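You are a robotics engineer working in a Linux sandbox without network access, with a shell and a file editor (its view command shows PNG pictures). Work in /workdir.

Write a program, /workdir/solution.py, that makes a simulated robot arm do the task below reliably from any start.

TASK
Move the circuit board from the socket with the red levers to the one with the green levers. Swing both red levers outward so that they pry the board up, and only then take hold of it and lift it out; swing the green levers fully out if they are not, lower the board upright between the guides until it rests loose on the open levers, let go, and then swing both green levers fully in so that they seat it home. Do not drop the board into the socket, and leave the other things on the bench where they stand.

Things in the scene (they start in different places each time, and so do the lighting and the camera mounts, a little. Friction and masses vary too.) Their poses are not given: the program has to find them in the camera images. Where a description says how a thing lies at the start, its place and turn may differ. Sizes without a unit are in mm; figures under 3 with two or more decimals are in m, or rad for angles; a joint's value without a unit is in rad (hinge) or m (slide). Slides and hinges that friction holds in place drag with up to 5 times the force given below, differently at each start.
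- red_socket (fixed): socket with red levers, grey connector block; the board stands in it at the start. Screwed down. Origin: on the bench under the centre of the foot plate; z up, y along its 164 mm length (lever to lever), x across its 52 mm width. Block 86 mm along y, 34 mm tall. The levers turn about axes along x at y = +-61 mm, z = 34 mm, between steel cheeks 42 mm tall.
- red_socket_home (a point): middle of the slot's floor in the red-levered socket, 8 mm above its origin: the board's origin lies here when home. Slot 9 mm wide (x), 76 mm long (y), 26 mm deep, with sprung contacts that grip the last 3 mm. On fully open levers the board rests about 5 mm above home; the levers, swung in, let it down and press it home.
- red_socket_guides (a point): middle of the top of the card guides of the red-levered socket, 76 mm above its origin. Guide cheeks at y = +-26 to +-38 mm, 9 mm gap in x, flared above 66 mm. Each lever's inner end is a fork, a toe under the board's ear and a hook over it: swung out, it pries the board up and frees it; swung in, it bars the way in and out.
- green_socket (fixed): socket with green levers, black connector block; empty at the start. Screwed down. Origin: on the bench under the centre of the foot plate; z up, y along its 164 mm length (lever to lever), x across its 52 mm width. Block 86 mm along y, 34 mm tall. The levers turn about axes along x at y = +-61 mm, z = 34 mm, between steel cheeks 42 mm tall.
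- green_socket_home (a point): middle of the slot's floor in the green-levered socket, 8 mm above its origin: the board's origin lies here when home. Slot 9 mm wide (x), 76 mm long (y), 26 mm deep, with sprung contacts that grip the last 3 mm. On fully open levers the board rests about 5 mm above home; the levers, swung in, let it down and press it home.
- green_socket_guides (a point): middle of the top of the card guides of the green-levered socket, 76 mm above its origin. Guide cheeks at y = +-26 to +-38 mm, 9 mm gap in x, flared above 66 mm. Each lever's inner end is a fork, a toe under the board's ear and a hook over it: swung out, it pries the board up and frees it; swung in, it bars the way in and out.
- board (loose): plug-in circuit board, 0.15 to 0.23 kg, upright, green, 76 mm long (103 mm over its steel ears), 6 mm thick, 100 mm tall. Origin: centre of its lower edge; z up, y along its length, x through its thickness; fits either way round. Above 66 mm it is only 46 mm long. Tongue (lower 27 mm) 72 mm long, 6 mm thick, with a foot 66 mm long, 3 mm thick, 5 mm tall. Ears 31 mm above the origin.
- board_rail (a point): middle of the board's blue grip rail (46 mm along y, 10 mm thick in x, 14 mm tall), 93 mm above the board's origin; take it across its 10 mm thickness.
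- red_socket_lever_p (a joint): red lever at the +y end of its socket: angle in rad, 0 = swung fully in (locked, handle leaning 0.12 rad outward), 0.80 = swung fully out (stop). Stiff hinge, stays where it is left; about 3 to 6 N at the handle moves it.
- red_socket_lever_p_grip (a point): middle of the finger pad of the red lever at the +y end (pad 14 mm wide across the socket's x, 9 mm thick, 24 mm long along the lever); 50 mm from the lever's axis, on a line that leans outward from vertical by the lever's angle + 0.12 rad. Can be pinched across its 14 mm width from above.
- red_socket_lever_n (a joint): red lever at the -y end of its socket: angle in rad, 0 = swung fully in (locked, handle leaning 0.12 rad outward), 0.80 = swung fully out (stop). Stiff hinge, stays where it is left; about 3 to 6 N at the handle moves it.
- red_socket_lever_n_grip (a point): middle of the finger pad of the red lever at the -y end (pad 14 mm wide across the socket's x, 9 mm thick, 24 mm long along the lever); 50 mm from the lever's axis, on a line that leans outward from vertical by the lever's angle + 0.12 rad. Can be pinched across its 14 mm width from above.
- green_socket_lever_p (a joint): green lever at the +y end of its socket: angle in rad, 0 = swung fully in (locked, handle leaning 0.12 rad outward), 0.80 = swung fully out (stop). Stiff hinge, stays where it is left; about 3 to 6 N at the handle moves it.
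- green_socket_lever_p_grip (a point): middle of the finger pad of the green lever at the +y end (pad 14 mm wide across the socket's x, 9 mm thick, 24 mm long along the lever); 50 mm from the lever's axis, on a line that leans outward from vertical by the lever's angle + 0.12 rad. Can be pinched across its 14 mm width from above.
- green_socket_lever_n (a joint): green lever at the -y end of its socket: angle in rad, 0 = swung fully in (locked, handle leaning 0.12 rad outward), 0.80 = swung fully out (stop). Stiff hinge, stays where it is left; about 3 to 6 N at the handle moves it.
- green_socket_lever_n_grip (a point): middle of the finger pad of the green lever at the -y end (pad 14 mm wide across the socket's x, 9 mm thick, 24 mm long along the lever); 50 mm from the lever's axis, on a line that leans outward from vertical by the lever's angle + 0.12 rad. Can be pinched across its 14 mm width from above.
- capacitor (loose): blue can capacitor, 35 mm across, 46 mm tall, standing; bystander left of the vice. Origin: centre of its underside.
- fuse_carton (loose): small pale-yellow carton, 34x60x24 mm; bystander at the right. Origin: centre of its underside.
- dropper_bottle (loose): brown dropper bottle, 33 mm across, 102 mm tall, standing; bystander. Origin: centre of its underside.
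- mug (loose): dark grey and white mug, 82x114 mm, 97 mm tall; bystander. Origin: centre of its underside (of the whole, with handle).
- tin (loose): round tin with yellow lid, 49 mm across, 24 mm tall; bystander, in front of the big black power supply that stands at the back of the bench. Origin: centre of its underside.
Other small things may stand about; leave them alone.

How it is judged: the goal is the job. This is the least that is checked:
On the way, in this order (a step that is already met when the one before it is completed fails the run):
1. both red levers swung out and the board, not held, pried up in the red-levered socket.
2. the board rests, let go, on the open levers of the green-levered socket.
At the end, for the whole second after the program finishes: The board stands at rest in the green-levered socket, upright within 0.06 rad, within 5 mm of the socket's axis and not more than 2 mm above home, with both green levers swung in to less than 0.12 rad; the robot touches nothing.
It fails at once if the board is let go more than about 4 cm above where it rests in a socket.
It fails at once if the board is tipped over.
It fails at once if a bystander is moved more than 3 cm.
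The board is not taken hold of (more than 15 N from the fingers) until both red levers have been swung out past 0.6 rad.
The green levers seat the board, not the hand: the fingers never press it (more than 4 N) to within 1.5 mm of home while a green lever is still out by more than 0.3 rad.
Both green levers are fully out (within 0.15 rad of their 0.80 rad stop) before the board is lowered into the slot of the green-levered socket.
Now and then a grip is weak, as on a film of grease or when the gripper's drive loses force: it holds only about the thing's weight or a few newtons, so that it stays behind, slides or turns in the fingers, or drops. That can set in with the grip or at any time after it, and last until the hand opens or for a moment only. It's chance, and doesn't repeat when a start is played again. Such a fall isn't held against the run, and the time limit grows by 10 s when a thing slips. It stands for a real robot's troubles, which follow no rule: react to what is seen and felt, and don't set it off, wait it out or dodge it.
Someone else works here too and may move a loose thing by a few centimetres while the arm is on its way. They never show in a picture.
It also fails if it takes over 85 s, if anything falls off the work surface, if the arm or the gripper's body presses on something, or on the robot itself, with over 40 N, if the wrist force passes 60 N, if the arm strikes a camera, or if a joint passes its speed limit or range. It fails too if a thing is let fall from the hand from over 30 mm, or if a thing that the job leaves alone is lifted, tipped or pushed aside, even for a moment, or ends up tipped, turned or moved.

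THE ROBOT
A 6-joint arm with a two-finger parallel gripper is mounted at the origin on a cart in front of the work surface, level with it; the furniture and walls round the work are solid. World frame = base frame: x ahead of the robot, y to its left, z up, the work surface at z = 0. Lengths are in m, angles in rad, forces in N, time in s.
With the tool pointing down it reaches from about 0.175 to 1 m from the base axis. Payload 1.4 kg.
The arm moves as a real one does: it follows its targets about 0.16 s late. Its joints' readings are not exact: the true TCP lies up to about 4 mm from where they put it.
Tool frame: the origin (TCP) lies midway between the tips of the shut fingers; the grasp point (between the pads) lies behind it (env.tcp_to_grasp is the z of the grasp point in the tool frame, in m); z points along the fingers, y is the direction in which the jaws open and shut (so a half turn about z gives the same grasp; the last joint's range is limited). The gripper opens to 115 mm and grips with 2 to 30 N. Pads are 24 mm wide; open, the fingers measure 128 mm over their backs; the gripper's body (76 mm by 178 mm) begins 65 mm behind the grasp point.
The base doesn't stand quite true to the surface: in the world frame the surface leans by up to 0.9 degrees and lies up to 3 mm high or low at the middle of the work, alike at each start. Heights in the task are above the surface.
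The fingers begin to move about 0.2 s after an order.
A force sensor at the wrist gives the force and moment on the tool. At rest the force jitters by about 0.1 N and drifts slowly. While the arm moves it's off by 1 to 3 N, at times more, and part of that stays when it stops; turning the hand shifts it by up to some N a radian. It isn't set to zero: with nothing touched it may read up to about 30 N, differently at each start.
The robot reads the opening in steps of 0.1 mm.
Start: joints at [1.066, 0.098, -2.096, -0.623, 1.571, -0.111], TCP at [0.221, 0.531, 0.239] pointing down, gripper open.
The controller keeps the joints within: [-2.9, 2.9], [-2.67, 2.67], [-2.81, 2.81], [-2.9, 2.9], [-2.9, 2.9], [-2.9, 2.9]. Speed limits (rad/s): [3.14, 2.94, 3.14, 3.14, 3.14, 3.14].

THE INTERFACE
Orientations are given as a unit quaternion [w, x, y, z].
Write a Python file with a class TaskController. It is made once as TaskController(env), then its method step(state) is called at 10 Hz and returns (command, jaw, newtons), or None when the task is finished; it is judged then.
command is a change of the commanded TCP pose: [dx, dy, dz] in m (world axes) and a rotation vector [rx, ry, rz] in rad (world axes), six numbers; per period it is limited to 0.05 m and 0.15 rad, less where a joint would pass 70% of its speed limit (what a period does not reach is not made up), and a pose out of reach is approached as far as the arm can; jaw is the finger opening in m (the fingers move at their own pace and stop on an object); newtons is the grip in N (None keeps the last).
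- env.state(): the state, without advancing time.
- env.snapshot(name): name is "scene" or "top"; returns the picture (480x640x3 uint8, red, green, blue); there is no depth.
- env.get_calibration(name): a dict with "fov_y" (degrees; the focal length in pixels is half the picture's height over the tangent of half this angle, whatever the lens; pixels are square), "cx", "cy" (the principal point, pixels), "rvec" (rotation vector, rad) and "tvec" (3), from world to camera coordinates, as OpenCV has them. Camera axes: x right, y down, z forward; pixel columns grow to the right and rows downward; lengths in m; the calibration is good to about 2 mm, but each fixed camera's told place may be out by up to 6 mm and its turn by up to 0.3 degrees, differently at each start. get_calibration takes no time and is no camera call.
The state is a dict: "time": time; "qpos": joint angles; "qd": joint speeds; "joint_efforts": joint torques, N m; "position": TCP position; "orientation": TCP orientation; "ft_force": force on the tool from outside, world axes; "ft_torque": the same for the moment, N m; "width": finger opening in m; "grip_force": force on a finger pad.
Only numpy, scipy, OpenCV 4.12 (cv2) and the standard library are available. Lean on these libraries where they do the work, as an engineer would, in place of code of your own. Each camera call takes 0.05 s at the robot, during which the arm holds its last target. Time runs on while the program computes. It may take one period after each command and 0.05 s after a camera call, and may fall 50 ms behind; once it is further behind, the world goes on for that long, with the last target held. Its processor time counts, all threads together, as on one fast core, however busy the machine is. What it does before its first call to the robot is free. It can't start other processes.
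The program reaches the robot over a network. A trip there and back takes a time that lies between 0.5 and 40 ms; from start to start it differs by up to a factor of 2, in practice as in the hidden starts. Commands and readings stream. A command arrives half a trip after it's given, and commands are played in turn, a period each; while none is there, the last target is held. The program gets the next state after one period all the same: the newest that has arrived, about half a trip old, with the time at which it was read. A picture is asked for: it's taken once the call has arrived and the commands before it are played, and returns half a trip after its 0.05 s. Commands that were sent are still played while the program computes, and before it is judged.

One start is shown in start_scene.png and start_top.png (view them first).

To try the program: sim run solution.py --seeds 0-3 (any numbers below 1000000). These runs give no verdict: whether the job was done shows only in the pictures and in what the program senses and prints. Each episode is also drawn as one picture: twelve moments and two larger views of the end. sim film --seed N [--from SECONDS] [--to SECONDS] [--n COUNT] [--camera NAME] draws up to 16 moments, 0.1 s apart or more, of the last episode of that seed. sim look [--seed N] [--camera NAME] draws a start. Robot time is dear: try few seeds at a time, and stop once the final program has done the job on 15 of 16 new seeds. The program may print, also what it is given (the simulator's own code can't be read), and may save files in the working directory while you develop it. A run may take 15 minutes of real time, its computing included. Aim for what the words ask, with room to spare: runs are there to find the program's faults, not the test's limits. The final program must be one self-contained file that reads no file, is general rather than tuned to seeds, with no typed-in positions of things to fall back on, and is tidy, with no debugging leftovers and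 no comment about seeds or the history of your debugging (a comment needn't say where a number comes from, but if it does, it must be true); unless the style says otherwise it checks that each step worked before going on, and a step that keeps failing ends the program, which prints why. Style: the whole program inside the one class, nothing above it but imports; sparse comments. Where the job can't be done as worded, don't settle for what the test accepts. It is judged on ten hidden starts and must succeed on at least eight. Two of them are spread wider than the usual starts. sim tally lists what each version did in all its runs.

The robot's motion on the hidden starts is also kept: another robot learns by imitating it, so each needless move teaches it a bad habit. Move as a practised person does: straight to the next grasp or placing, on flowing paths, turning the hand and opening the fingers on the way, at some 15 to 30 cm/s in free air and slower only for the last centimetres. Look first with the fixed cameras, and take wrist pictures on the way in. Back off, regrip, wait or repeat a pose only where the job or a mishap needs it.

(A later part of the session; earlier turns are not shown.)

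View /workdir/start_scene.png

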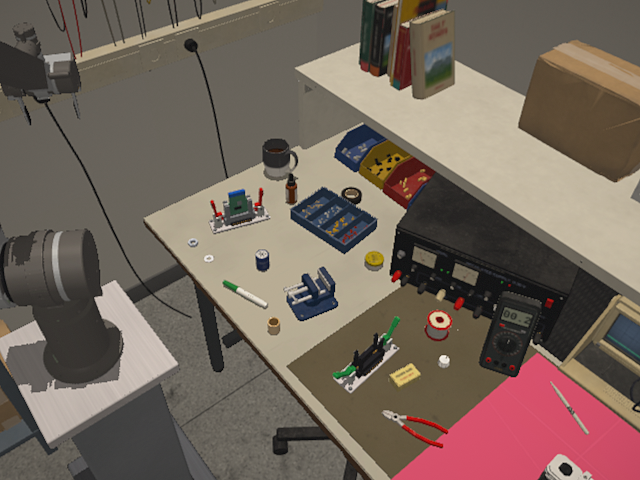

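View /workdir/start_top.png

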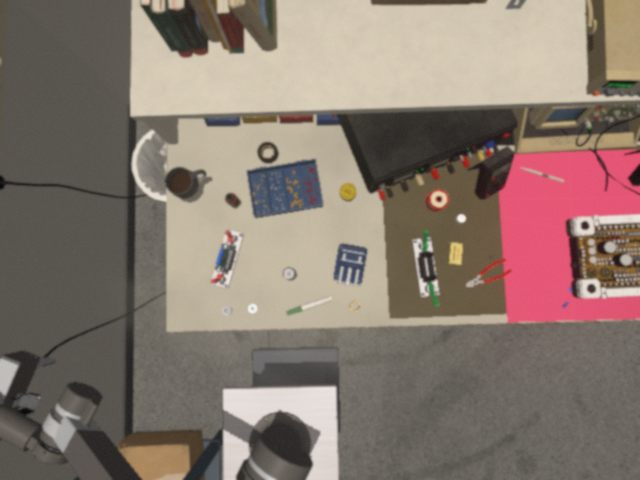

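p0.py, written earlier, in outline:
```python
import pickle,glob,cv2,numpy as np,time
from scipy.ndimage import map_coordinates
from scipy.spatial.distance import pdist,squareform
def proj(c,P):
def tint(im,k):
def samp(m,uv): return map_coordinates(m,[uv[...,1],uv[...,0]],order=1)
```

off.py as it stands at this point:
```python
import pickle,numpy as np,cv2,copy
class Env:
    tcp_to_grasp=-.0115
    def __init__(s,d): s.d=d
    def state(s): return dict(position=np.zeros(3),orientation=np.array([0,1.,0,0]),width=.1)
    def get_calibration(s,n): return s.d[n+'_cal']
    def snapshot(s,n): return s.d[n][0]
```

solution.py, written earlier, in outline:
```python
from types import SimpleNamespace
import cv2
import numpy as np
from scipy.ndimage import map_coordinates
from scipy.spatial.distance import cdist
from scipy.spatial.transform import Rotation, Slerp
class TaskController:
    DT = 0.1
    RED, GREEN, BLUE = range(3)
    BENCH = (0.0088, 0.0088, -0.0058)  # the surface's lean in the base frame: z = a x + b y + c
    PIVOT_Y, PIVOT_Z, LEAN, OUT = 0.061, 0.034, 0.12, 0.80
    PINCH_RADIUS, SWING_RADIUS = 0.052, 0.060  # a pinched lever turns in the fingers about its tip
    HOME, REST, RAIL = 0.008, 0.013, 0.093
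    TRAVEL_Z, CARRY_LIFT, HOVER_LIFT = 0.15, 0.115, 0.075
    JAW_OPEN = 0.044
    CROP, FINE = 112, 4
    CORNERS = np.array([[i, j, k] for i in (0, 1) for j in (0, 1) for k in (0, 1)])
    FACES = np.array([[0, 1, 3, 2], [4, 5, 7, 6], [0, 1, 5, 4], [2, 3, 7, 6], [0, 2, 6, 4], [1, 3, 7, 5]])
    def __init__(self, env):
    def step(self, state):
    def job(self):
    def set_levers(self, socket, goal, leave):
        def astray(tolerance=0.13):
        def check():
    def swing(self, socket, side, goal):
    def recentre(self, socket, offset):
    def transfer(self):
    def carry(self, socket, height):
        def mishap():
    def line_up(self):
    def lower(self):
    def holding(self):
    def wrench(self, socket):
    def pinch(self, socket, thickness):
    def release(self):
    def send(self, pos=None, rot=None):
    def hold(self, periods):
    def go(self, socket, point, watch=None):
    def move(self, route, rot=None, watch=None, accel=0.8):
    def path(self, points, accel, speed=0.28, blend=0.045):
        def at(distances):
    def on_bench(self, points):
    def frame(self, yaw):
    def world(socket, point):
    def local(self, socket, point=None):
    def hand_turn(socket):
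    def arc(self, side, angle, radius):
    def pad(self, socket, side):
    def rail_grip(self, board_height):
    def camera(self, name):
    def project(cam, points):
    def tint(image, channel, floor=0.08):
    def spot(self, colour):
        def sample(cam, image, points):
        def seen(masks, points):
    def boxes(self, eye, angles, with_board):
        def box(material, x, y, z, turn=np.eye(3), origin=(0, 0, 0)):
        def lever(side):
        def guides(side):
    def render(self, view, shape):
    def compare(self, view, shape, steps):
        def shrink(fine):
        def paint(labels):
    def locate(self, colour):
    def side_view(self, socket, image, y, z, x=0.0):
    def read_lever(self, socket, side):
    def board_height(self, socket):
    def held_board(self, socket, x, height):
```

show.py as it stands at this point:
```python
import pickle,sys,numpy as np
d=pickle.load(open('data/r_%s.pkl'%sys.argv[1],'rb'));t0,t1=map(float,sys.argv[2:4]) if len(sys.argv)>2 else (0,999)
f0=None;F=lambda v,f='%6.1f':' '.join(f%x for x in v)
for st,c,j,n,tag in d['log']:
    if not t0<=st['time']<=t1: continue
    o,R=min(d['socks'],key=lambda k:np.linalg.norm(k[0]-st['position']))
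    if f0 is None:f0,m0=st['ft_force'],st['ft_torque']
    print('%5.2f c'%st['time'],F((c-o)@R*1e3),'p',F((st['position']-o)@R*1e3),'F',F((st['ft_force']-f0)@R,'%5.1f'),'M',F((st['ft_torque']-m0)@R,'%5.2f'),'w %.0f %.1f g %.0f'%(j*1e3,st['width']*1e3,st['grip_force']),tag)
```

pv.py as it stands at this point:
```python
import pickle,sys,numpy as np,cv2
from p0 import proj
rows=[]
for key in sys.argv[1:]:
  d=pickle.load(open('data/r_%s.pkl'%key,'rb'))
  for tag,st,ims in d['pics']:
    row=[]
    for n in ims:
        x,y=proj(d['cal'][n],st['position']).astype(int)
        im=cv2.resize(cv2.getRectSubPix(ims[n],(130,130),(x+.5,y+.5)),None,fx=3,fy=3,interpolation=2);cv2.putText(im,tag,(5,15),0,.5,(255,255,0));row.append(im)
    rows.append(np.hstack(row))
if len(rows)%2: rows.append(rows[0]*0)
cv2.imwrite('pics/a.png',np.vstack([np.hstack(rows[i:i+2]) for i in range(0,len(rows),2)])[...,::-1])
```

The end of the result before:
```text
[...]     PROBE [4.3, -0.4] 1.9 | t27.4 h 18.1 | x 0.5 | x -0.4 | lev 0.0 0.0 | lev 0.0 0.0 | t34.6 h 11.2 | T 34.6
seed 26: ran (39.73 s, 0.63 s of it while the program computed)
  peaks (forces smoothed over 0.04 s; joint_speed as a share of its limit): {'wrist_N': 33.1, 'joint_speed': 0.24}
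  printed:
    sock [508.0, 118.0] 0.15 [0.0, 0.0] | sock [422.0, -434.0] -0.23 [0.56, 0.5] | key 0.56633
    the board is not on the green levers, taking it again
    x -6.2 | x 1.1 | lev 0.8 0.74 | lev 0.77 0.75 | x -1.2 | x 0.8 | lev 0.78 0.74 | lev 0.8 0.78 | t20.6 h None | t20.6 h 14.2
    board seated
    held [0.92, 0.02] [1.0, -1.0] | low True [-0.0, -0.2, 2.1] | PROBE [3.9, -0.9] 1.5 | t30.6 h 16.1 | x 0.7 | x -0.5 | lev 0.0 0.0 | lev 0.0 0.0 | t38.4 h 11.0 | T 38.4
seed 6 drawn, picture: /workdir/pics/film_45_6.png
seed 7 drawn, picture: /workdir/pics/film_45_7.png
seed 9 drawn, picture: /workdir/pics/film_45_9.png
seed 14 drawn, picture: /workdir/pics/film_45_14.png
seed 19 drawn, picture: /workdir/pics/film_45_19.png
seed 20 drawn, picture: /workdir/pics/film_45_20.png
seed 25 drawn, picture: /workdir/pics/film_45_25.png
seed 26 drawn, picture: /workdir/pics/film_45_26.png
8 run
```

```bash
cd /workdir; python3 show.py 0.56633 18.3 23.5; python3 show.py 0.55253 22.5 28; cat > pv.py <<'E'
import pickle,sys,numpy as np,cv2
from p0 import proj
sel=eval(sys.argv[1]);T=[]
for key in sys.argv[2:]:
  d=pickle.load(open('data/r_%s.pkl'%key,'rb'))
  for i in sel:
    tag,st,ims=d['pics'][i]
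    o=min(d['socks'],key=lambda k:np.linalg.norm(k[0]-st['position']))[0]
    x,y=proj(d['cal']['scene'],o+[0,0,.07]).astype(int)
    im=cv2.resize(cv2.getRectSubPix(ims['scene'],(100,100),(x+.5,y+.5)),None,fx=4,fy=4,interpolation=2);cv2.putText(im,key+' '+tag,(5,15),0,.5,(255,255,0));T.append(im)
while len(T)%4: T.append(T[0]*0)
cv2.imwrite('pics/a.png',np.vstack([np.hstack(T[i:i+4]) for i in range(0,len(T),4)])[...,::-1])
E
python3 pv.py '[-5,-4,-3,-1]' 0.55253 0.55004 0.56633
```

View /workdir/pics/a.png

```text
18.35 c    0.4  104.0   51.2 p    0.4  107.5   49.6 F   0.0   0.0   0.0 M  0.00  0.00  0.00 w 44 13.8 g 21 go/move
18.50 c    0.4   93.9   55.2 p    0.4  108.3   49.3 F  -0.5  -1.7 -29.5 M  0.10  0.09  0.01 w 44 17.2 g 0 go/move
18.60 c    0.3   77.0   61.9 p    0.2  106.2   50.3 F  -0.7  -1.5 -29.6 M  0.10  0.11  0.00 w 44 31.0 g 0 go/move
18.70 c    0.2   53.7   71.2 p    0.1   99.6   52.5 F  -0.3  -1.2 -29.9 M  0.11  0.11 -0.01 w 44 42.1 g 0 go/move
18.80 c    0.1   30.4   80.4 p   -0.0   85.4   57.9 F  -0.8  -1.8 -29.2 M  0.11  0.11  0.00 w 44 43.8 g 0 go/move
18.90 c    0.1   13.5   87.1 p   -0.2   65.0   66.1 F  -0.6  -2.3 -29.8 M  0.09  0.10  0.00 w 44 43.9 g 0 go/move
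19.00 c    0.0    3.4   91.2 p   -0.4   41.4   75.9 F  -0.8  -2.1 -29.2 M  0.06  0.11 -0.01 w 44 44.1 g 0 go/move
19.10 c    0.0    0.0   92.5 p   -0.6   20.6   85.3 F  -1.0  -2.8 -28.9 M  0.03  0.11 -0.01 w 44 44.1 g 0 go/move
19.20 c    0.0    0.0   92.5 p   -0.6    7.0   91.1 F  -0.9  -3.1 -29.0 M  0.03  0.11  0.01 w 0 44.1 g 0 carry/pinch
19.36 c    0.0    0.0   92.5 p   -0.3    0.8   92.8 F  -0.7  -1.9 -29.2 M  0.06  0.11 -0.01 w 0 44.1 g 0 carry/pinch
19.46 c    0.0    0.0   92.5 p   -0.1    1.3   92.2 F  -0.7  -1.8 -29.4 M  0.07  0.11 -0.00 w 0 44.1 g 0 carry/pinch
19.56 c    0.0    0.0   92.5 p    0.1    1.3   92.2 F  -0.9  -1.8 -29.2 M  0.08  0.10  0.01 w 0 34.2 g 0 carry/pinch
19.66 c    0.0    0.0   92.5 p    0.1    0.7   92.5 F  -0.8  -1.9 -29.0 M  0.07  0.11  0.00 w 0 19.0 g 0 carry/pinch
19.76 c    0.0    0.0   92.5 p    0.1    0.4   92.7 F  -0.9  -1.6 -29.6 M  0.14  0.08 -0.01 w 0 10.0 g 4 carry/hold
19.86 c    0.0    0.0   95.4 p    0.1    0.3   92.7 F  -0.9  -1.7 -29.7 M  0.13  0.11  0.02 w 0 9.9 g 30 carry/move
19.96 c    0.0    0.0  102.1 p    0.1    0.3   92.7 F  -1.2  -2.0 -29.3 M  0.08  0.19  0.00 w 0 10.0 g 10 carry/move
20.06 c    0.0    0.0  113.9 p    0.1    0.8   93.4 F  -1.1  -2.1 -30.1 M  0.05  0.17 -0.00 w 0 10.0 g 9 carry/move
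20.16 c   -0.0   -0.0  130.5 p    0.2    1.2   97.9 F  -0.7  -2.2 -30.6 M  0.06  0.18  0.00 w 0 10.0 g 9 carry/move
20.26 c   -0.0   -0.0  151.7 p    0.3    1.0  108.0 F  -1.1  -2.8 -29.9 M  0.07  0.11  0.00 w 0 9.9 g 9 carry/move
20.36 c   -0.0   -0.0  151.7 p    0.4    0.4  123.0 F  -1.9  -1.4 -29.1 M  0.06  0.11  0.01 w 44 1.7 g 0 transfer/release
20.46 c   -0.0   -0.0  151.7 p    0.5   -0.4  141.8 F  -0.8  -2.2 -28.6 M  0.08  0.10 -0.00 w 44 0.4 g 0 transfer/hold
20.56 c   -0.0   -0.0  148.4 p    0.5   -2.7  154.8 F  -0.9  -2.4 -28.0 M  0.06  0.12  0.00 w 44 0.4 g 0 go/move
20.77 c    0.0    0.0  138.6 p    0.6   -0.2  151.7 F  -0.8  -2.2 -29.2 M  0.07  0.11  0.01 w 44 26.7 g 0 go/move
20.87 c   -0.0    0.0  122.1 p    0.5   -0.0  149.2 F  -1.0  -2.3 -28.9 M  0.09  0.10 -0.01 w 44 40.7 g 0 go/move
20.97 c   -0.0   -0.0  105.7 p    0.3   -0.9  143.3 F  -1.1  -2.3 -28.4 M  0.08  0.11 -0.00 w 44 43.6 g 0 go/move
21.07 c    0.0    0.0   95.8 p    0.2   -1.0  130.5 F  -0.9  -2.4 -28.6 M  0.08  0.11  0.00 w 44 43.9 g 0 go/move
21.17 c    0.0    0.0   92.5 p    0.1   -0.0  113.6 F  -0.5  -1.7 -29.2 M  0.08  0.11  0.00 w 44 44.1 g 0 go/move
21.27 c    0.0    0.0   92.5 p    0.1    1.4   99.1 F  -0.6  -2.6 -30.1 M  0.08  0.11  0.01 w 0 44.1 g 0 carry/pinch
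21.37 c    0.0    0.0   92.5 p    0.1    1.8   92.2 F  -0.6  -1.8 -29.5 M  0.08  0.12  0.00 w 0 44.1 g 0 carry/pinch
21.47 c    0.0    0.0   92.5 p    0.0    0.7   92.0 F  -0.8  -2.1 -29.1 M  0.07  0.11  0.00 w 0 44.1 g 0 carry/pinch
21.57 c    0.0    0.0   92.5 p   -0.0    0.0   93.0 F  -1.0  -1.9 -29.3 M  0.08  0.11  0.01 w 0 34.2 g 0 carry/pinch
21.67 c    0.0    0.0   92.5 p   -0.0   -0.2   93.5 F  -0.8  -2.1 -29.2 M  0.07  0.11  0.01 w 0 19.0 g 0 carry/pinch
21.77 c    0.0    0.0   92.5 p   -0.0   -0.3   93.6 F  -1.1  -2.0 -29.2 M  0.09  0.13  0.01 w 0 10.0 g 4 carry/hold
21.87 c    0.0    0.0   95.4 p   -0.0   -0.3   93.6 F  -1.0  -2.0 -29.3 M  0.09  0.14  0.00 w 0 9.9 g 30 carry/move
21.97 c    0.0    0.0  102.1 p    0.0   -0.3   93.6 F  -0.9  -2.2 -29.6 M  0.09  0.14  0.01 w 0 9.9 g 30 carry/move
22.07 c    0.0    0.0  113.9 p    0.1    0.4   94.2 F  -1.1  -3.0 -31.2 M -0.10  0.11  0.01 w 0 9.9 g 30 carry/move
22.17 c   -0.0   -0.0  130.5 p    0.1    1.4   98.1 F  -0.3  -2.9 -32.6 M -0.24  0.11 -0.00 w 0 9.9 g 30 carry/move
22.27 c   -0.0   -0.0  151.7 p    0.2    1.3  107.9 F  -0.5  -1.6 -31.9 M  0.07  0.11  0.00 w 0 9.9 g 30 carry/move
22.37 c   -0.5    0.1  171.5 p    0.3    1.0  122.6 F  -0.4  -2.0 -31.8 M  0.07  0.10  0.00 w 0 9.9 g 30 carry/move
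22.47 c   -4.2    1.3  186.2 p    0.5    0.8  141.5 F  -0.5  -1.7 -31.5 M  0.08  0.08  0.01 w 0 9.9 g 30 carry/move
22.57 c  -11.1    3.5  196.6 p    0.2    0.2  162.6 F  -0.3  -1.6 -31.6 M  0.08  0.08 -0.00 w 0 9.9 g 30 carry/move
22.67 c  -21.4    6.7  203.6 p   -2.2    0.2  180.9 F  -0.0  -1.9 -31.5 M  0.07  0.07 -0.00 w 0 9.9 g 30 carry/move
22.77 c  -35.9   11.2  207.2 p   -7.5    1.8  193.8 F  -0.5  -1.6 -31.1 M  0.07  0.07 -0.00 w 0 9.9 g 30 carry/move
22.87 c  -55.2   17.3  207.5 p  -16.4    4.6  202.1 F  -0.1  -1.3 -31.2 M  0.08  0.06 -0.01 w 0 9.9 g 30 carry/move
22.97 c  -79.1   24.7  207.5 p  -29.5    8.2  206.9 F  -0.9  -2.2 -31.2 M  0.06  0.06  0.01 w 0 9.9 g 30 carry/move
23.07 c -105.1   32.9  207.5 p  -46.9   13.9  208.0 F  -0.5  -2.2 -31.4 M  0.08  0.06 -0.00 w 0 9.9 g 30 carry/move
23.17 c -131.2   41.0  207.5 p  -68.5   21.1  207.8 F  -0.7  -2.2 -31.8 M  0.08  0.09 -0.00 w 0 9.9 g 30 carry/move
23.27 c -157.2   49.2  207.5 p  -93.1   29.0  207.7 F  -0.4  -2.0 -31.7 M  0.09  0.11 -0.01 w 0 9.9 g 30 carry/move
23.37 c -183.3   57.3  207.5 p -118.9   37.1  207.7 F  -1.2  -2.1 -31.7 M  0.07  0.13 -0.02 w 0 9.9 g 30 carry/move
23.47 c -209.3   65.5  207.5 p -145.0   45.2  207.8 F  -0.5  -2.5 -31.4 M  0.09  0.15 -0.02 w 0 9.9 g 30 carry/move
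22.50 c    2.6    0.2  196.1 p   35.5    3.2  207.2 F   0.0   0.0   0.0 M  0.00  0.00  0.00 w 0 9.9 g 30 carry/move
22.60 c   -0.1    0.0  187.9 p   19.0    2.0  204.5 F   0.3  -0.1   0.2 M -0.00 -0.00  0.01 w 0 9.9 g 30 carry/move
22.70 c   -0.1    0.0  177.2 p    8.0    0.8  199.6 F   0.6   0.6   0.1 M  0.01  0.00  0.00 w 0 9.9 g 30 carry/move
22.80 c   -0.1    0.0  170.4 p    2.7    0.3  192.3 F   0.6   0.5   0.2 M  0.02 -0.03  0.01 w 0 9.9 g 30 carry/move
22.90 c   -0.1    0.0  167.5 p    0.7   -0.3  183.7 F   0.9   0.0   0.4 M -0.02 -0.02  0.01 w 0 9.9 g 30 carry/move
23.00 c   -0.1    0.0  167.5 p    1.0    0.2  174.4 F   1.1  -0.0   0.2 M  0.01 -0.06  0.00 w 0 9.9 g 30 line_up/hold
23.10 c   -0.1    0.0  167.5 p    1.2    0.6  168.7 F   0.4   0.3  -0.2 M -0.00 -0.06  0.02 w 0 9.9 g 30 line_up/hold
23.20 c   -0.1    4.2  163.5 p    0.8    0.2  167.6 F   0.3   0.3   0.1 M -0.01 -0.05  0.01 w 0 9.9 g 30 lower/lower
23.36 c   -0.1    4.2  155.5 p    0.2   -0.0  168.0 F   0.5   0.2   0.3 M -0.01 -0.06  0.02 w 0 9.9 g 30 lower/lower
23.46 c   -0.1    4.2  144.5 p   -0.6    1.1  167.3 F   0.6  -0.2   1.0 M -0.01 -0.05  0.02 w 0 9.9 g 30 lower/lower
23.56 c   -0.1    4.2  133.5 p   -0.4    3.1  161.9 F   0.6   0.0   0.9 M  0.02 -0.06  0.02 w 0 9.9 g 30 lower/lower
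23.66 c   -0.1    4.2  123.9 p   -0.2    3.8  151.8 F   0.5  -0.1   0.7 M  0.01 -0.05  0.01 w 0 9.9 g 30 lower/lower
23.76 c   -0.1    4.2  117.6 p   -0.0    4.3  139.5 F   0.1   0.1  -0.1 M  0.01 -0.05  0.01 w 0 9.9 g 30 lower/lower
23.86 c   -0.1    4.2  113.5 p    0.1    4.7  128.3 F   0.7   0.9   0.1 M -0.00 -0.06  0.01 w 0 9.9 g 30 lower/lower
23.96 c   -0.1    4.2  110.5 p    0.2    4.9  120.2 F   0.6   0.3  -0.5 M  0.00 -0.06  0.01 w 0 9.9 g 30 lower/lower
24.06 c   -0.1    4.2  107.5 p   -0.1    4.7  115.6 F   0.5  -0.2   0.0 M -0.00 -0.05  0.02 w 0 9.9 g 30 lower/lower
24.16 c   -0.1    4.2  104.5 p   -0.4    4.3  112.9 F   0.4   0.1   0.4 M  0.01 -0.05  0.01 w 0 9.9 g 30 lower/lower
24.26 c   -0.1    4.2  101.5 p   -0.6    4.1  110.4 F   0.4   0.1   0.2 M -0.00 -0.06  0.01 w 0 9.9 g 30 lower/lower
24.36 c   -0.1    4.2   98.5 p   -0.4    4.1  107.4 F   0.5  -0.1   0.3 M -0.00 -0.05  0.02 w 0 9.9 g 30 lower/lower
24.46 c   -0.1    4.2   96.2 p   -0.2    4.1  104.1 F   0.4   0.6   0.1 M  0.00 -0.05  0.01 w 0 9.9 g 30 lower/lower
24.56 c   -0.1    4.2   94.6 p   -0.1    4.1  100.8 F   0.6   0.4   0.3 M  0.01 -0.05  0.01 w 0 9.9 g 30 lower/lower
24.66 c   -0.1    4.2   93.2 p    0.0    4.2   98.0 F   0.8   0.1   0.0 M  0.01 -0.05  0.02 w 0 9.9 g 30 lower/lower
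24.76 c   -0.1    4.2   91.8 p    0.1    4.2   95.9 F   0.5   0.4   0.1 M  0.00 -0.06  0.01 w 0 9.9 g 30 lower/lower
24.86 c   -0.1    4.2   90.4 p    0.0    4.1   94.5 F   0.5   0.3   0.8 M  0.05 -0.05  0.02 w 0 9.9 g 30 lower/lower
24.96 c   -0.1    4.2   92.4 p   -0.2    3.9   93.5 F   1.2   1.1   5.3 M  0.24 -0.23  0.01 w 0 9.9 g 30 lower/move
25.06 c   -0.1    4.2   97.5 p   -0.4    3.5   92.7 F   1.5   0.5   5.9 M  0.05 -0.25  0.01 w 0 9.9 g 30 lower/move
25.16 c   -0.1    4.2   99.5 p   -0.3    3.7   92.5 F   0.7  -0.1   4.2 M -0.05 -0.05  0.01 w 0 9.9 g 30 lower/move
25.26 c   -0.1    4.2   99.5 p    0.6    4.9   93.6 F  -0.0   0.3  -0.3 M  0.02  0.10 -0.01 w 0 9.9 g 30 lower/hold
25.36 c   -0.1    4.2   99.5 p    0.5    4.6   97.5 F   0.7   0.3   0.4 M -0.01 -0.06  0.01 w 0 9.9 g 30 lower/hold
25.46 c   -0.1    4.2   99.5 p    0.3    4.4   99.8 F   0.6   0.1   0.3 M -0.01 -0.07  0.01 w 0 9.9 g 30 lower/hold
25.56 c   -0.1    4.2   99.5 p    0.4    4.5   99.8 F   0.5  -0.0  -0.1 M -0.01 -0.07  0.00 w 0 9.9 g 30 lower/hold
25.66 c   -0.1    4.7   99.5 p    0.4    4.4   99.9 F   0.6   0.1  -0.0 M -0.01 -0.08  0.01 w 0 9.9 g 30 transfer/lower
25.76 c   -0.1    5.2   99.5 p    0.3    4.2  100.0 F   0.6   0.0  -0.0 M -0.00 -0.06  0.01 w 0 9.9 g 30 transfer/lower
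25.86 c   -0.1    5.7   99.5 p    0.3    4.2  100.1 F   0.7   0.0  -0.3 M -0.01 -0.06  0.01 w 0 9.9 g 30 transfer/lower
25.96 c   -0.1    6.2   99.5 p    0.2    4.3  100.0 F   0.6  -0.1   0.0 M -0.02 -0.05  0.01 w 0 9.9 g 30 transfer/lower
26.06 c   -0.1    6.7   99.5 p    0.3    5.1   99.6 F   0.7   0.1   0.1 M -0.01 -0.07  0.01 w 0 9.9 g 30 transfer/lower
26.16 c   -0.1    7.2   99.5 p    0.3    5.9   99.5 F   0.4   0.1  -0.2 M -0.00 -0.07  0.01 w 0 9.9 g 30 transfer/lower
26.26 c   -0.1    7.7   99.5 p    0.2    6.4   99.7 F   0.5  -0.5  -0.1 M -0.08 -0.07  0.01 w 0 9.9 g 30 transfer/lower
26.36 c   -0.1    8.2   99.5 p    0.1    6.8  100.0 F   0.6  -0.3  -0.1 M -0.09 -0.08  0.01 w 0 9.9 g 30 transfer/lower
26.46 c   -0.1    8.7   99.5 p    0.0    7.3  100.0 F   0.5  -0.3  -0.1 M -0.09 -0.07  0.01 w 0 9.9 g 30 transfer/lower
26.56 c   -0.1    9.2   99.5 p    0.0    7.8  100.0 F   0.5  -0.2   0.2 M -0.08 -0.05  0.01 w 0 9.9 g 30 transfer/lower
26.66 c   -0.1    9.7   99.5 p    0.0    8.3  100.0 F   0.6  -0.2   0.0 M -0.09 -0.06  0.01 w 0 9.9 g 30 transfer/lower
26.76 c   -0.1   10.2   99.5 p    0.0    8.8  100.0 F   0.6  -0.5   0.2 M -0.09 -0.05  0.02 w 0 9.9 g 30 transfer/lower
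26.86 c   -0.1   10.7   99.5 p    0.0    9.4  100.0 F   0.6  -0.3   0.1 M -0.09 -0.06  0.01 w 0 9.9 g 30 transfer/lower
26.96 c   -0.1   11.2   99.5 p    0.0    9.9  100.0 F   0.7  -0.5   0.2 M -0.09 -0.06  0.01 w 0 9.9 g 30 transfer/lower
27.06 c   -0.1   11.7   99.5 p    0.1   10.4  100.0 F   0.5  -0.3   0.2 M -0.10 -0.06  0.01 w 0 9.9 g 30 transfer/lower
27.16 c   -0.1   12.2   99.5 p    0.1   10.9  100.0 F   0.5  -0.4   0.1 M -0.10 -0.05  0.02 w 0 9.9 g 30 transfer/lower
27.26 c   -0.1   12.7   99.5 p    0.1   11.4  100.0 F   0.4  -0.3   0.4 M -0.09 -0.05  0.02 w 0 9.9 g 30 transfer/lower
27.36 c   -0.1   13.2   99.5 p    0.0   11.9  100.0 F   0.5  -0.4   0.4 M -0.11 -0.05  0.01 w 0 9.9 g 30 transfer/lower
27.46 c   -0.1   13.7   99.5 p    0.0   12.4  100.0 F   0.5  -0.4   0.3 M -0.09 -0.06  0.02 w 0 9.9 g 30 transfer/lower
27.56 c   -0.1   14.2   99.5 p    0.0   12.9  100.0 F   0.6  -0.3   0.3 M -0.10 -0.06  0.02 w 0 9.9 g 30 transfer/lower
27.66 c   -0.1   14.7   99.5 p    0.0   13.4  100.0 F   0.5  -0.7   0.3 M -0.11 -0.05  0.01 w 0 9.9 g 30 transfer/lower
27.76 c   -0.1   15.2   99.5 p    0.0   13.9  100.0 F   0.5  -0.5   0.1 M -0.10 -0.06  0.01 w 0 9.9 g 30 transfer/lower
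27.86 c   -0.1   15.7   99.5 p    0.0   14.4  100.0 F   0.6  -0.2   0.0 M -0.10 -0.06  0.01 w 0 9.9 g 30 transfer/lower
27.96 c   -0.1   16.2   99.5 p    0.0   14.9  100.0 F   0.3  -0.3   0.3 M -0.11 -0.06  0.02 w 0 9.9 g 30 transfer/lower
```

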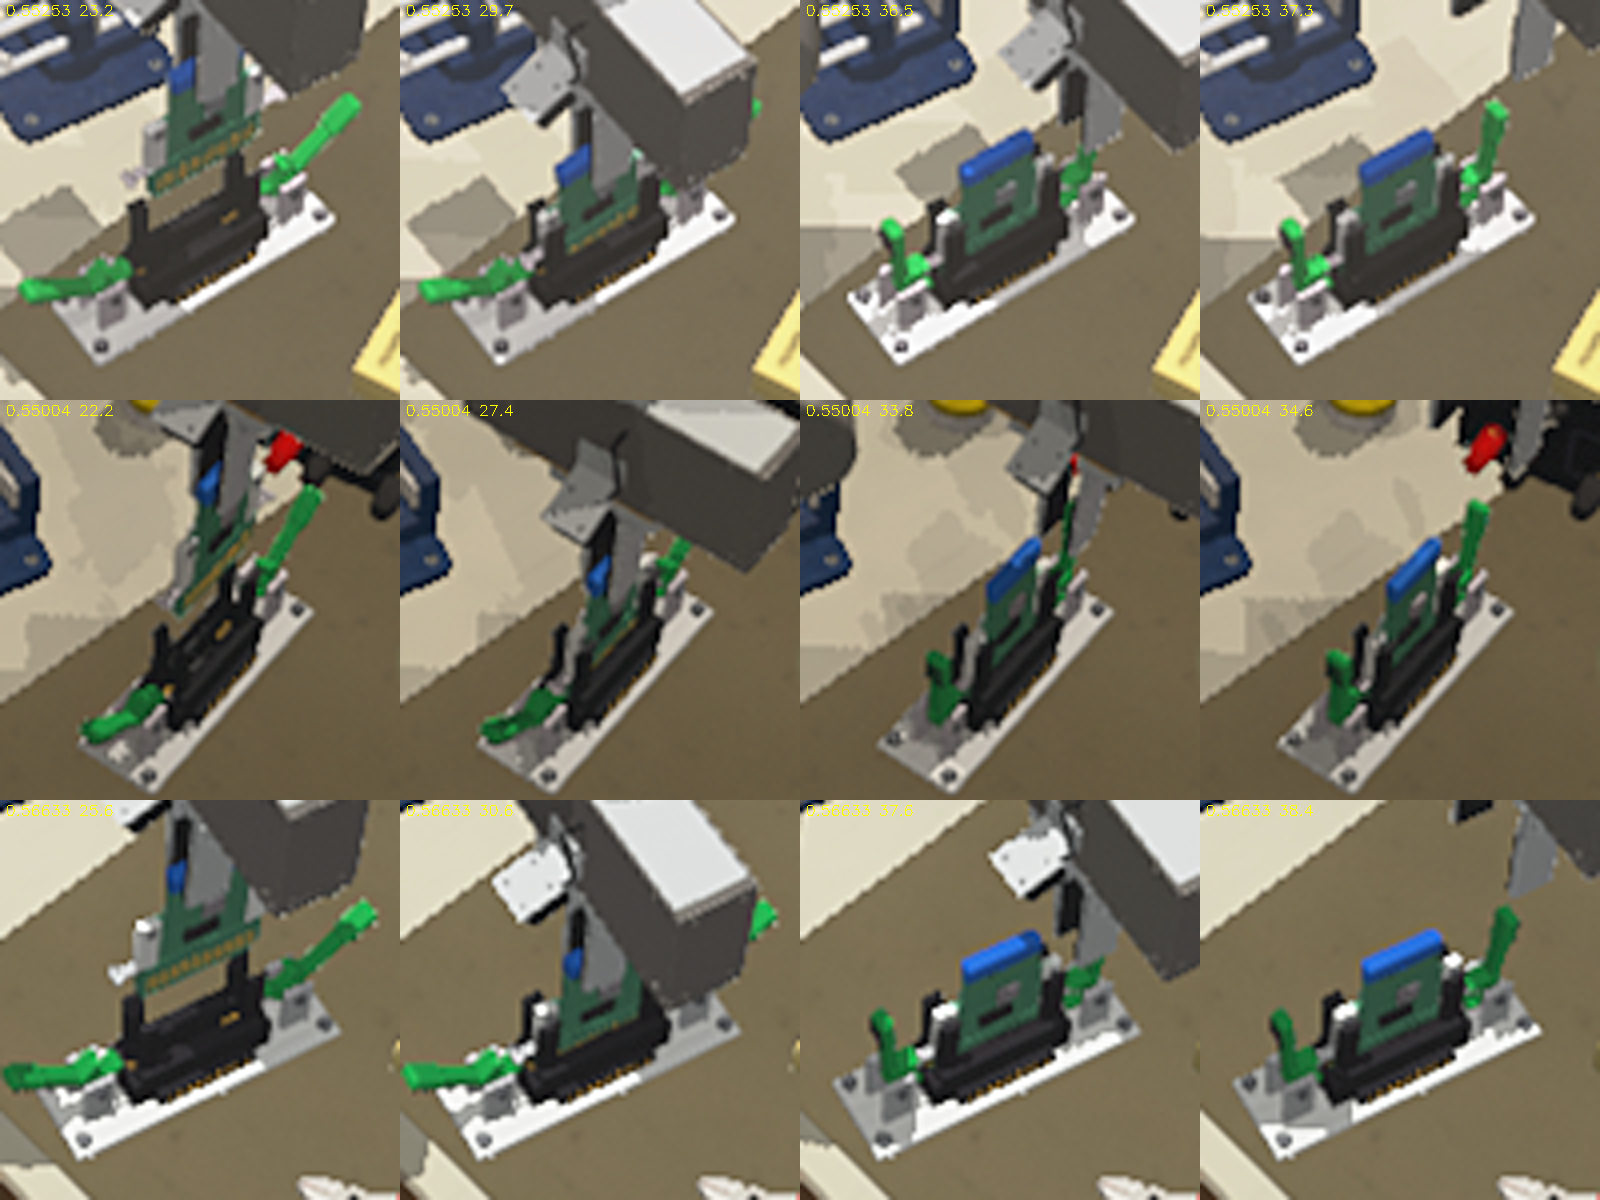

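```bash
cd /workdir; for k in 0.55583 0.56776 0.55004 0.56633; do python3 show.py $k 21 31 | grep -B1 transfer/lower | cut -c1-90|head -26; echo; done; cat > r3.py <<'E'
from off import *
from solution import TaskController as T
A={True:[],False:[]}
for seed in range(28):
    c=T(Env(pickle.load(open('data/s%03d.pkl'%seed,'rb'))));c.cams=[c.camera(n) for n in('scene','top')]
    k=c.locate(0);z,y=np.mgrid[125:-10:-.2,-100:100:.2]/1000
    A[k.origin[1]>0].append(c.side_view(k,c.cams[0].image,y,z));print(round(c.board_height(k)*1e3,1),end=' ')
ims=[np.mean(v,0) for v in A.values()]
for im in ims:
    for z in(34,76,94,108): im[(125-z)*5,::3]=(255,255,0)
    im[::3,500]=(255,255,0)
cv2.imwrite('pics/a.png',np.hstack(ims)[...,::-1].astype(np.uint8))
E
python3 r3.py
```

View /workdir/pics/a.png

```text
24.41 c    0.0   -4.6   99.5 p    0.2   -4.3   99.7 F   0.6   0.3  -0.2 M  0.02  0.01  0.0
24.51 c    0.0   -4.1   99.5 p    0.2   -4.3   99.8 F   0.7   0.4  -0.1 M  0.01  0.01  0.0
24.61 c    0.0   -3.6   99.5 p    0.3   -4.5   99.9 F   0.6   0.3   0.0 M  0.01  0.01  0.0
24.71 c    0.0   -3.1   99.5 p    0.3   -4.5   99.9 F   0.6   0.4  -0.0 M  0.02  0.02  0.0
24.81 c    0.0   -2.6   99.5 p    0.2   -4.3   99.9 F   0.7   0.2  -0.1 M  0.01  0.01  0.0
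24.91 c    0.0   -2.1   99.5 p    0.2   -3.6   99.8 F   0.6   0.3   0.1 M  0.01  0.01 -0.0
25.01 c    0.0   -1.6   99.5 p    0.1   -2.9   99.8 F   0.7   0.0   0.1 M  0.01  0.02  0.0
25.11 c    0.0   -1.1   99.5 p    0.1   -2.4   99.9 F   0.4   0.2   0.1 M  0.01  0.01  0.0
25.21 c    0.0   -0.6   99.5 p    0.0   -2.0  100.0 F   0.6   0.1   0.1 M  0.00  0.02 -0.0
25.31 c    0.0   -0.1   99.5 p   -0.0   -1.5  100.0 F   0.7   0.2   0.3 M  0.00  0.02  0.0
25.41 c    0.0    0.4   99.5 p   -0.1   -1.2  100.1 F   0.6  -0.7   0.1 M -0.21 -0.00  0.0
25.51 c    0.0   -4.6   99.5 p   -0.1   -0.9  100.3 F   0.7  -1.5  -0.0 M -0.43  0.01  0.0
--
25.81 c    0.0   -4.6   99.5 p    0.3   -4.2  100.7 F   0.8   0.2   0.1 M -0.02  0.01  0.0
25.91 c    0.0   -5.1   99.5 p    0.4   -4.7  100.3 F   0.6   0.2  -0.0 M  0.01  0.02  0.0
26.01 c    0.0   -5.6   99.5 p    0.4   -4.6  100.1 F   0.6   0.4  -0.0 M  0.01  0.01  0.0
26.11 c    0.0   -6.1   99.5 p    0.4   -4.6  100.0 F   0.6   0.3  -0.0 M  0.03  0.01  0.0
26.21 c    0.0   -6.6   99.5 p    0.4   -5.1  100.0 F   0.7   0.4   0.0 M  0.01  0.01 -0.0
26.31 c    0.0   -7.1   99.5 p    0.5   -5.7  100.0 F   0.7   1.1   0.2 M  0.23  0.04  0.0
26.41 c    0.0   -4.6   99.5 p    0.5   -5.9   99.7 F   0.7   2.1   0.6 M  0.42  0.05  0.0

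23.45 c    0.0   -1.5   99.5 p    0.2   -1.3   99.9 F   0.3   0.1  -0.1 M -0.01  0.01  0.0
23.55 c    0.0   -1.0   99.5 p    0.2   -1.4   99.9 F   0.3  -0.2  -0.1 M -0.00 -0.00 -0.0
23.65 c    0.0   -0.5   99.5 p    0.2   -1.5  100.0 F   0.2  -0.2   0.0 M -0.01 -0.00  0.0
23.75 c    0.0    0.0   99.5 p    0.2   -1.5  100.0 F   0.2  -0.1  -0.1 M -0.00  0.00  0.0
23.85 c    0.0    0.5   99.5 p    0.2   -1.3   99.9 F  -0.0  -0.2  -0.3 M -0.01 -0.00 -0.0
23.95 c    0.0    1.0   99.5 p    0.3   -0.4   99.6 F   0.1  -0.1  -0.3 M  0.00  0.00  0.0
24.05 c    0.0    1.5   99.5 p    0.4    0.3   99.6 F  -0.0  -0.1   0.1 M -0.00 -0.01 -0.0
24.15 c    0.0    2.0   99.5 p    0.4    0.7   99.8 F   0.1   0.0  -0.2 M -0.00  0.00 -0.0
24.25 c    0.0    2.5   99.5 p    0.4    1.2  100.0 F   0.1  -0.0  -0.2 M -0.00  0.00  0.0
24.35 c    0.0    3.0   99.5 p    0.3    1.6  100.0 F   0.0  -0.6  -0.1 M -0.09 -0.01  0.0
24.45 c    0.0    3.5   99.5 p    0.2    1.9  100.1 F   0.2  -1.2  -0.2 M -0.25 -0.04 -0.0
24.55 c    0.0   -1.5   99.5 p    0.2    2.2  100.3 F   0.3  -1.7  -0.1 M -0.39 -0.04 -0.0
--
24.85 c    0.0   -1.5   99.5 p   -0.3   -1.2  100.5 F   0.5  -0.3  -0.1 M -0.02  0.00  0.0
24.95 c    0.0   -2.0   99.5 p   -0.3   -1.6  100.1 F   0.3   0.0  -0.0 M -0.01 -0.00  0.0
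25.05 c    0.0   -2.5   99.5 p   -0.3   -1.5  100.0 F   0.1   0.1  -0.1 M  0.00 -0.01  0.0
25.15 c    0.0   -3.0   99.5 p   -0.2   -1.6   99.9 F   0.3   0.1   0.1 M  0.00  0.00  0.0
25.25 c    0.0   -3.5   99.5 p   -0.1   -2.2  100.0 F  -0.0   0.2   0.1 M -0.00  0.00  0.0
25.35 c    0.0   -1.5   99.5 p   -0.0   -2.7   99.9 F   0.2   1.0   0.4 M  0.22  0.01 -0.0

24.52 c   -0.1    0.9   99.5 p    0.5    1.0   99.6 F   0.1  -0.0  -0.6 M -0.00 -0.01 -0.0
24.62 c   -0.1    1.4   99.5 p    0.5    1.0   99.6 F   0.1  -0.1  -0.5 M  0.01 -0.01 -0.0
24.73 c   -0.1    1.9   99.5 p    0.4    0.9   99.7 F   0.1  -0.0  -0.7 M  0.01 -0.00 -0.0
24.82 c   -0.1    2.4   99.5 p    0.4    0.9   99.7 F   0.2  -0.0  -0.5 M -0.01 -0.00 -0.0
24.93 c   -0.1    2.9   99.5 p    0.2    1.0   99.9 F   0.0   0.0  -0.5 M -0.00 -0.00 -0.0
25.02 c   -0.1    3.4   99.5 p    0.1    1.5  100.1 F   0.1  -0.1  -0.4 M -0.00  0.00 -0.0
25.12 c   -0.1    3.9   99.5 p    0.2    2.3  100.0 F   0.2  -0.1  -0.5 M -0.01 -0.01 -0.0
25.23 c   -0.1    4.4   99.5 p    0.1    3.0  100.0 F   0.1  -0.3  -0.5 M  0.01 -0.00 -0.0
25.32 c   -0.1    4.9   99.5 p    0.1    3.5  100.0 F   0.1  -0.0  -0.4 M  0.01 -0.00 -0.0
25.43 c   -0.1    5.4   99.5 p    0.0    4.1  100.0 F  -0.0  -0.1  -0.4 M  0.00 -0.00 -0.0
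25.52 c   -0.1    5.9   99.5 p    0.0    4.6  100.0 F   0.1  -0.1  -0.4 M  0.00 -0.01 -0.0
25.62 c   -0.1    6.4   99.5 p    0.0    5.0  100.1 F   0.0  -0.6  -0.5 M -0.15  0.00 -0.0
25.73 c   -0.1    0.9   99.5 p    0.1    5.2  100.2 F   0.1  -1.6  -1.0 M -0.38  0.00 -0.0
--
26.02 c   -0.1    0.9   99.5 p   -0.7    2.0  100.9 F   0.2  -0.1  -0.1 M  0.00 -0.09 -0.0
26.12 c   -0.1    0.4   99.5 p   -0.5    1.3  100.5 F   0.1  -0.2  -0.2 M -0.00 -0.00 -0.0
26.23 c   -0.1   -0.1   99.5 p   -0.2    1.2  100.2 F   0.1   0.1  -0.5 M  0.00 -0.00 -0.0
26.32 c   -0.1   -0.6   99.5 p   -0.0    0.9  100.0 F   0.3   0.1  -0.3 M -0.00 -0.01 -0.0
26.43 c   -0.1    0.9   99.5 p    0.0    0.5  100.0 F   0.2   1.6   0.1 M  0.35  0.00 -0.0

27.72 c   -0.1   -0.9   99.5 p    0.3   -0.7   99.8 F  -0.1   0.4  -2.8 M -0.09  0.12 -0.1
27.82 c   -0.1   -0.4   99.5 p    0.4   -0.6   99.7 F   0.1   0.3  -3.1 M -0.08  0.12 -0.1
27.92 c   -0.1    0.1   99.5 p    0.3   -0.7   99.7 F   0.2   0.2  -2.9 M -0.09  0.11 -0.1
28.02 c   -0.1    0.6   99.5 p    0.3   -0.7   99.7 F   0.1   0.3  -2.7 M -0.08  0.12 -0.1
28.12 c   -0.1    1.1   99.5 p    0.3   -0.7   99.9 F  -0.0  -0.0  -2.7 M -0.09  0.12 -0.1
28.22 c   -0.1    1.6   99.5 p    0.4   -0.2  100.0 F   0.0   0.1  -2.6 M -0.09  0.12 -0.1
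28.32 c   -0.1    2.1   99.5 p    0.4    0.6   99.9 F   0.1   0.3  -2.7 M -0.09  0.11 -0.0
28.42 c   -0.1    2.6   99.5 p    0.3    1.3   99.9 F   0.1   0.4  -2.7 M -0.09  0.11 -0.1
28.52 c   -0.1    3.1   99.5 p    0.1    1.8  100.0 F   0.1   0.3  -2.7 M -0.09  0.12 -0.1
28.62 c   -0.1    3.6   99.5 p    0.1    2.3  100.0 F   0.2   0.2  -2.8 M -0.09  0.12 -0.1
28.72 c   -0.1    4.1   99.5 p    0.1    2.8  100.0 F  -0.0  -0.5  -2.8 M -0.25  0.12 -0.1
28.82 c   -0.1   -0.9   99.5 p    0.1    3.0  100.2 F   0.1  -1.2  -3.1 M -0.50  0.11 -0.1
--
29.12 c   -0.1   -0.9   99.5 p   -0.7   -0.1  100.8 F   0.5   0.2  -2.8 M -0.08 -0.01 -0.1
29.22 c   -0.1   -1.4   99.5 p   -0.5   -0.6  100.3 F  -0.2   0.2  -2.9 M -0.10  0.12 -0.1
29.32 c   -0.1   -1.9   99.5 p   -0.2   -0.6  100.1 F  -0.1   0.4  -2.8 M -0.09  0.12 -0.1
29.42 c   -0.1   -2.4   99.5 p   -0.0   -0.9  100.0 F  -0.3   0.7  -2.8 M -0.08  0.12 -0.1
29.52 c   -0.1   -2.9   99.5 p   -0.0   -1.5  100.0 F  -0.1   0.9  -2.7 M  0.03  0.12 -0.1
29.62 c   -0.1   -0.9   99.5 p    0.0   -1.8   99.8 F  -0.2   2.2  -2.5 M  0.38  0.14 -0.1

Traceback (most recent call last):
  File "/workdir/r3.py", line 5, in <module>
    c=T(Env(pickle.load(open('data/s%03d.pkl'%seed,'rb'))));c.cams=[c.camera(n) for n in('scene','top')]
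  File "/workdir/solution.py", line 35, in __init__
    self.unloaded = np.array(self.state["ft_force"])
                             ~~~~~~~~~~^^^^^^^^^^^^
KeyError: 'ft_force'
```

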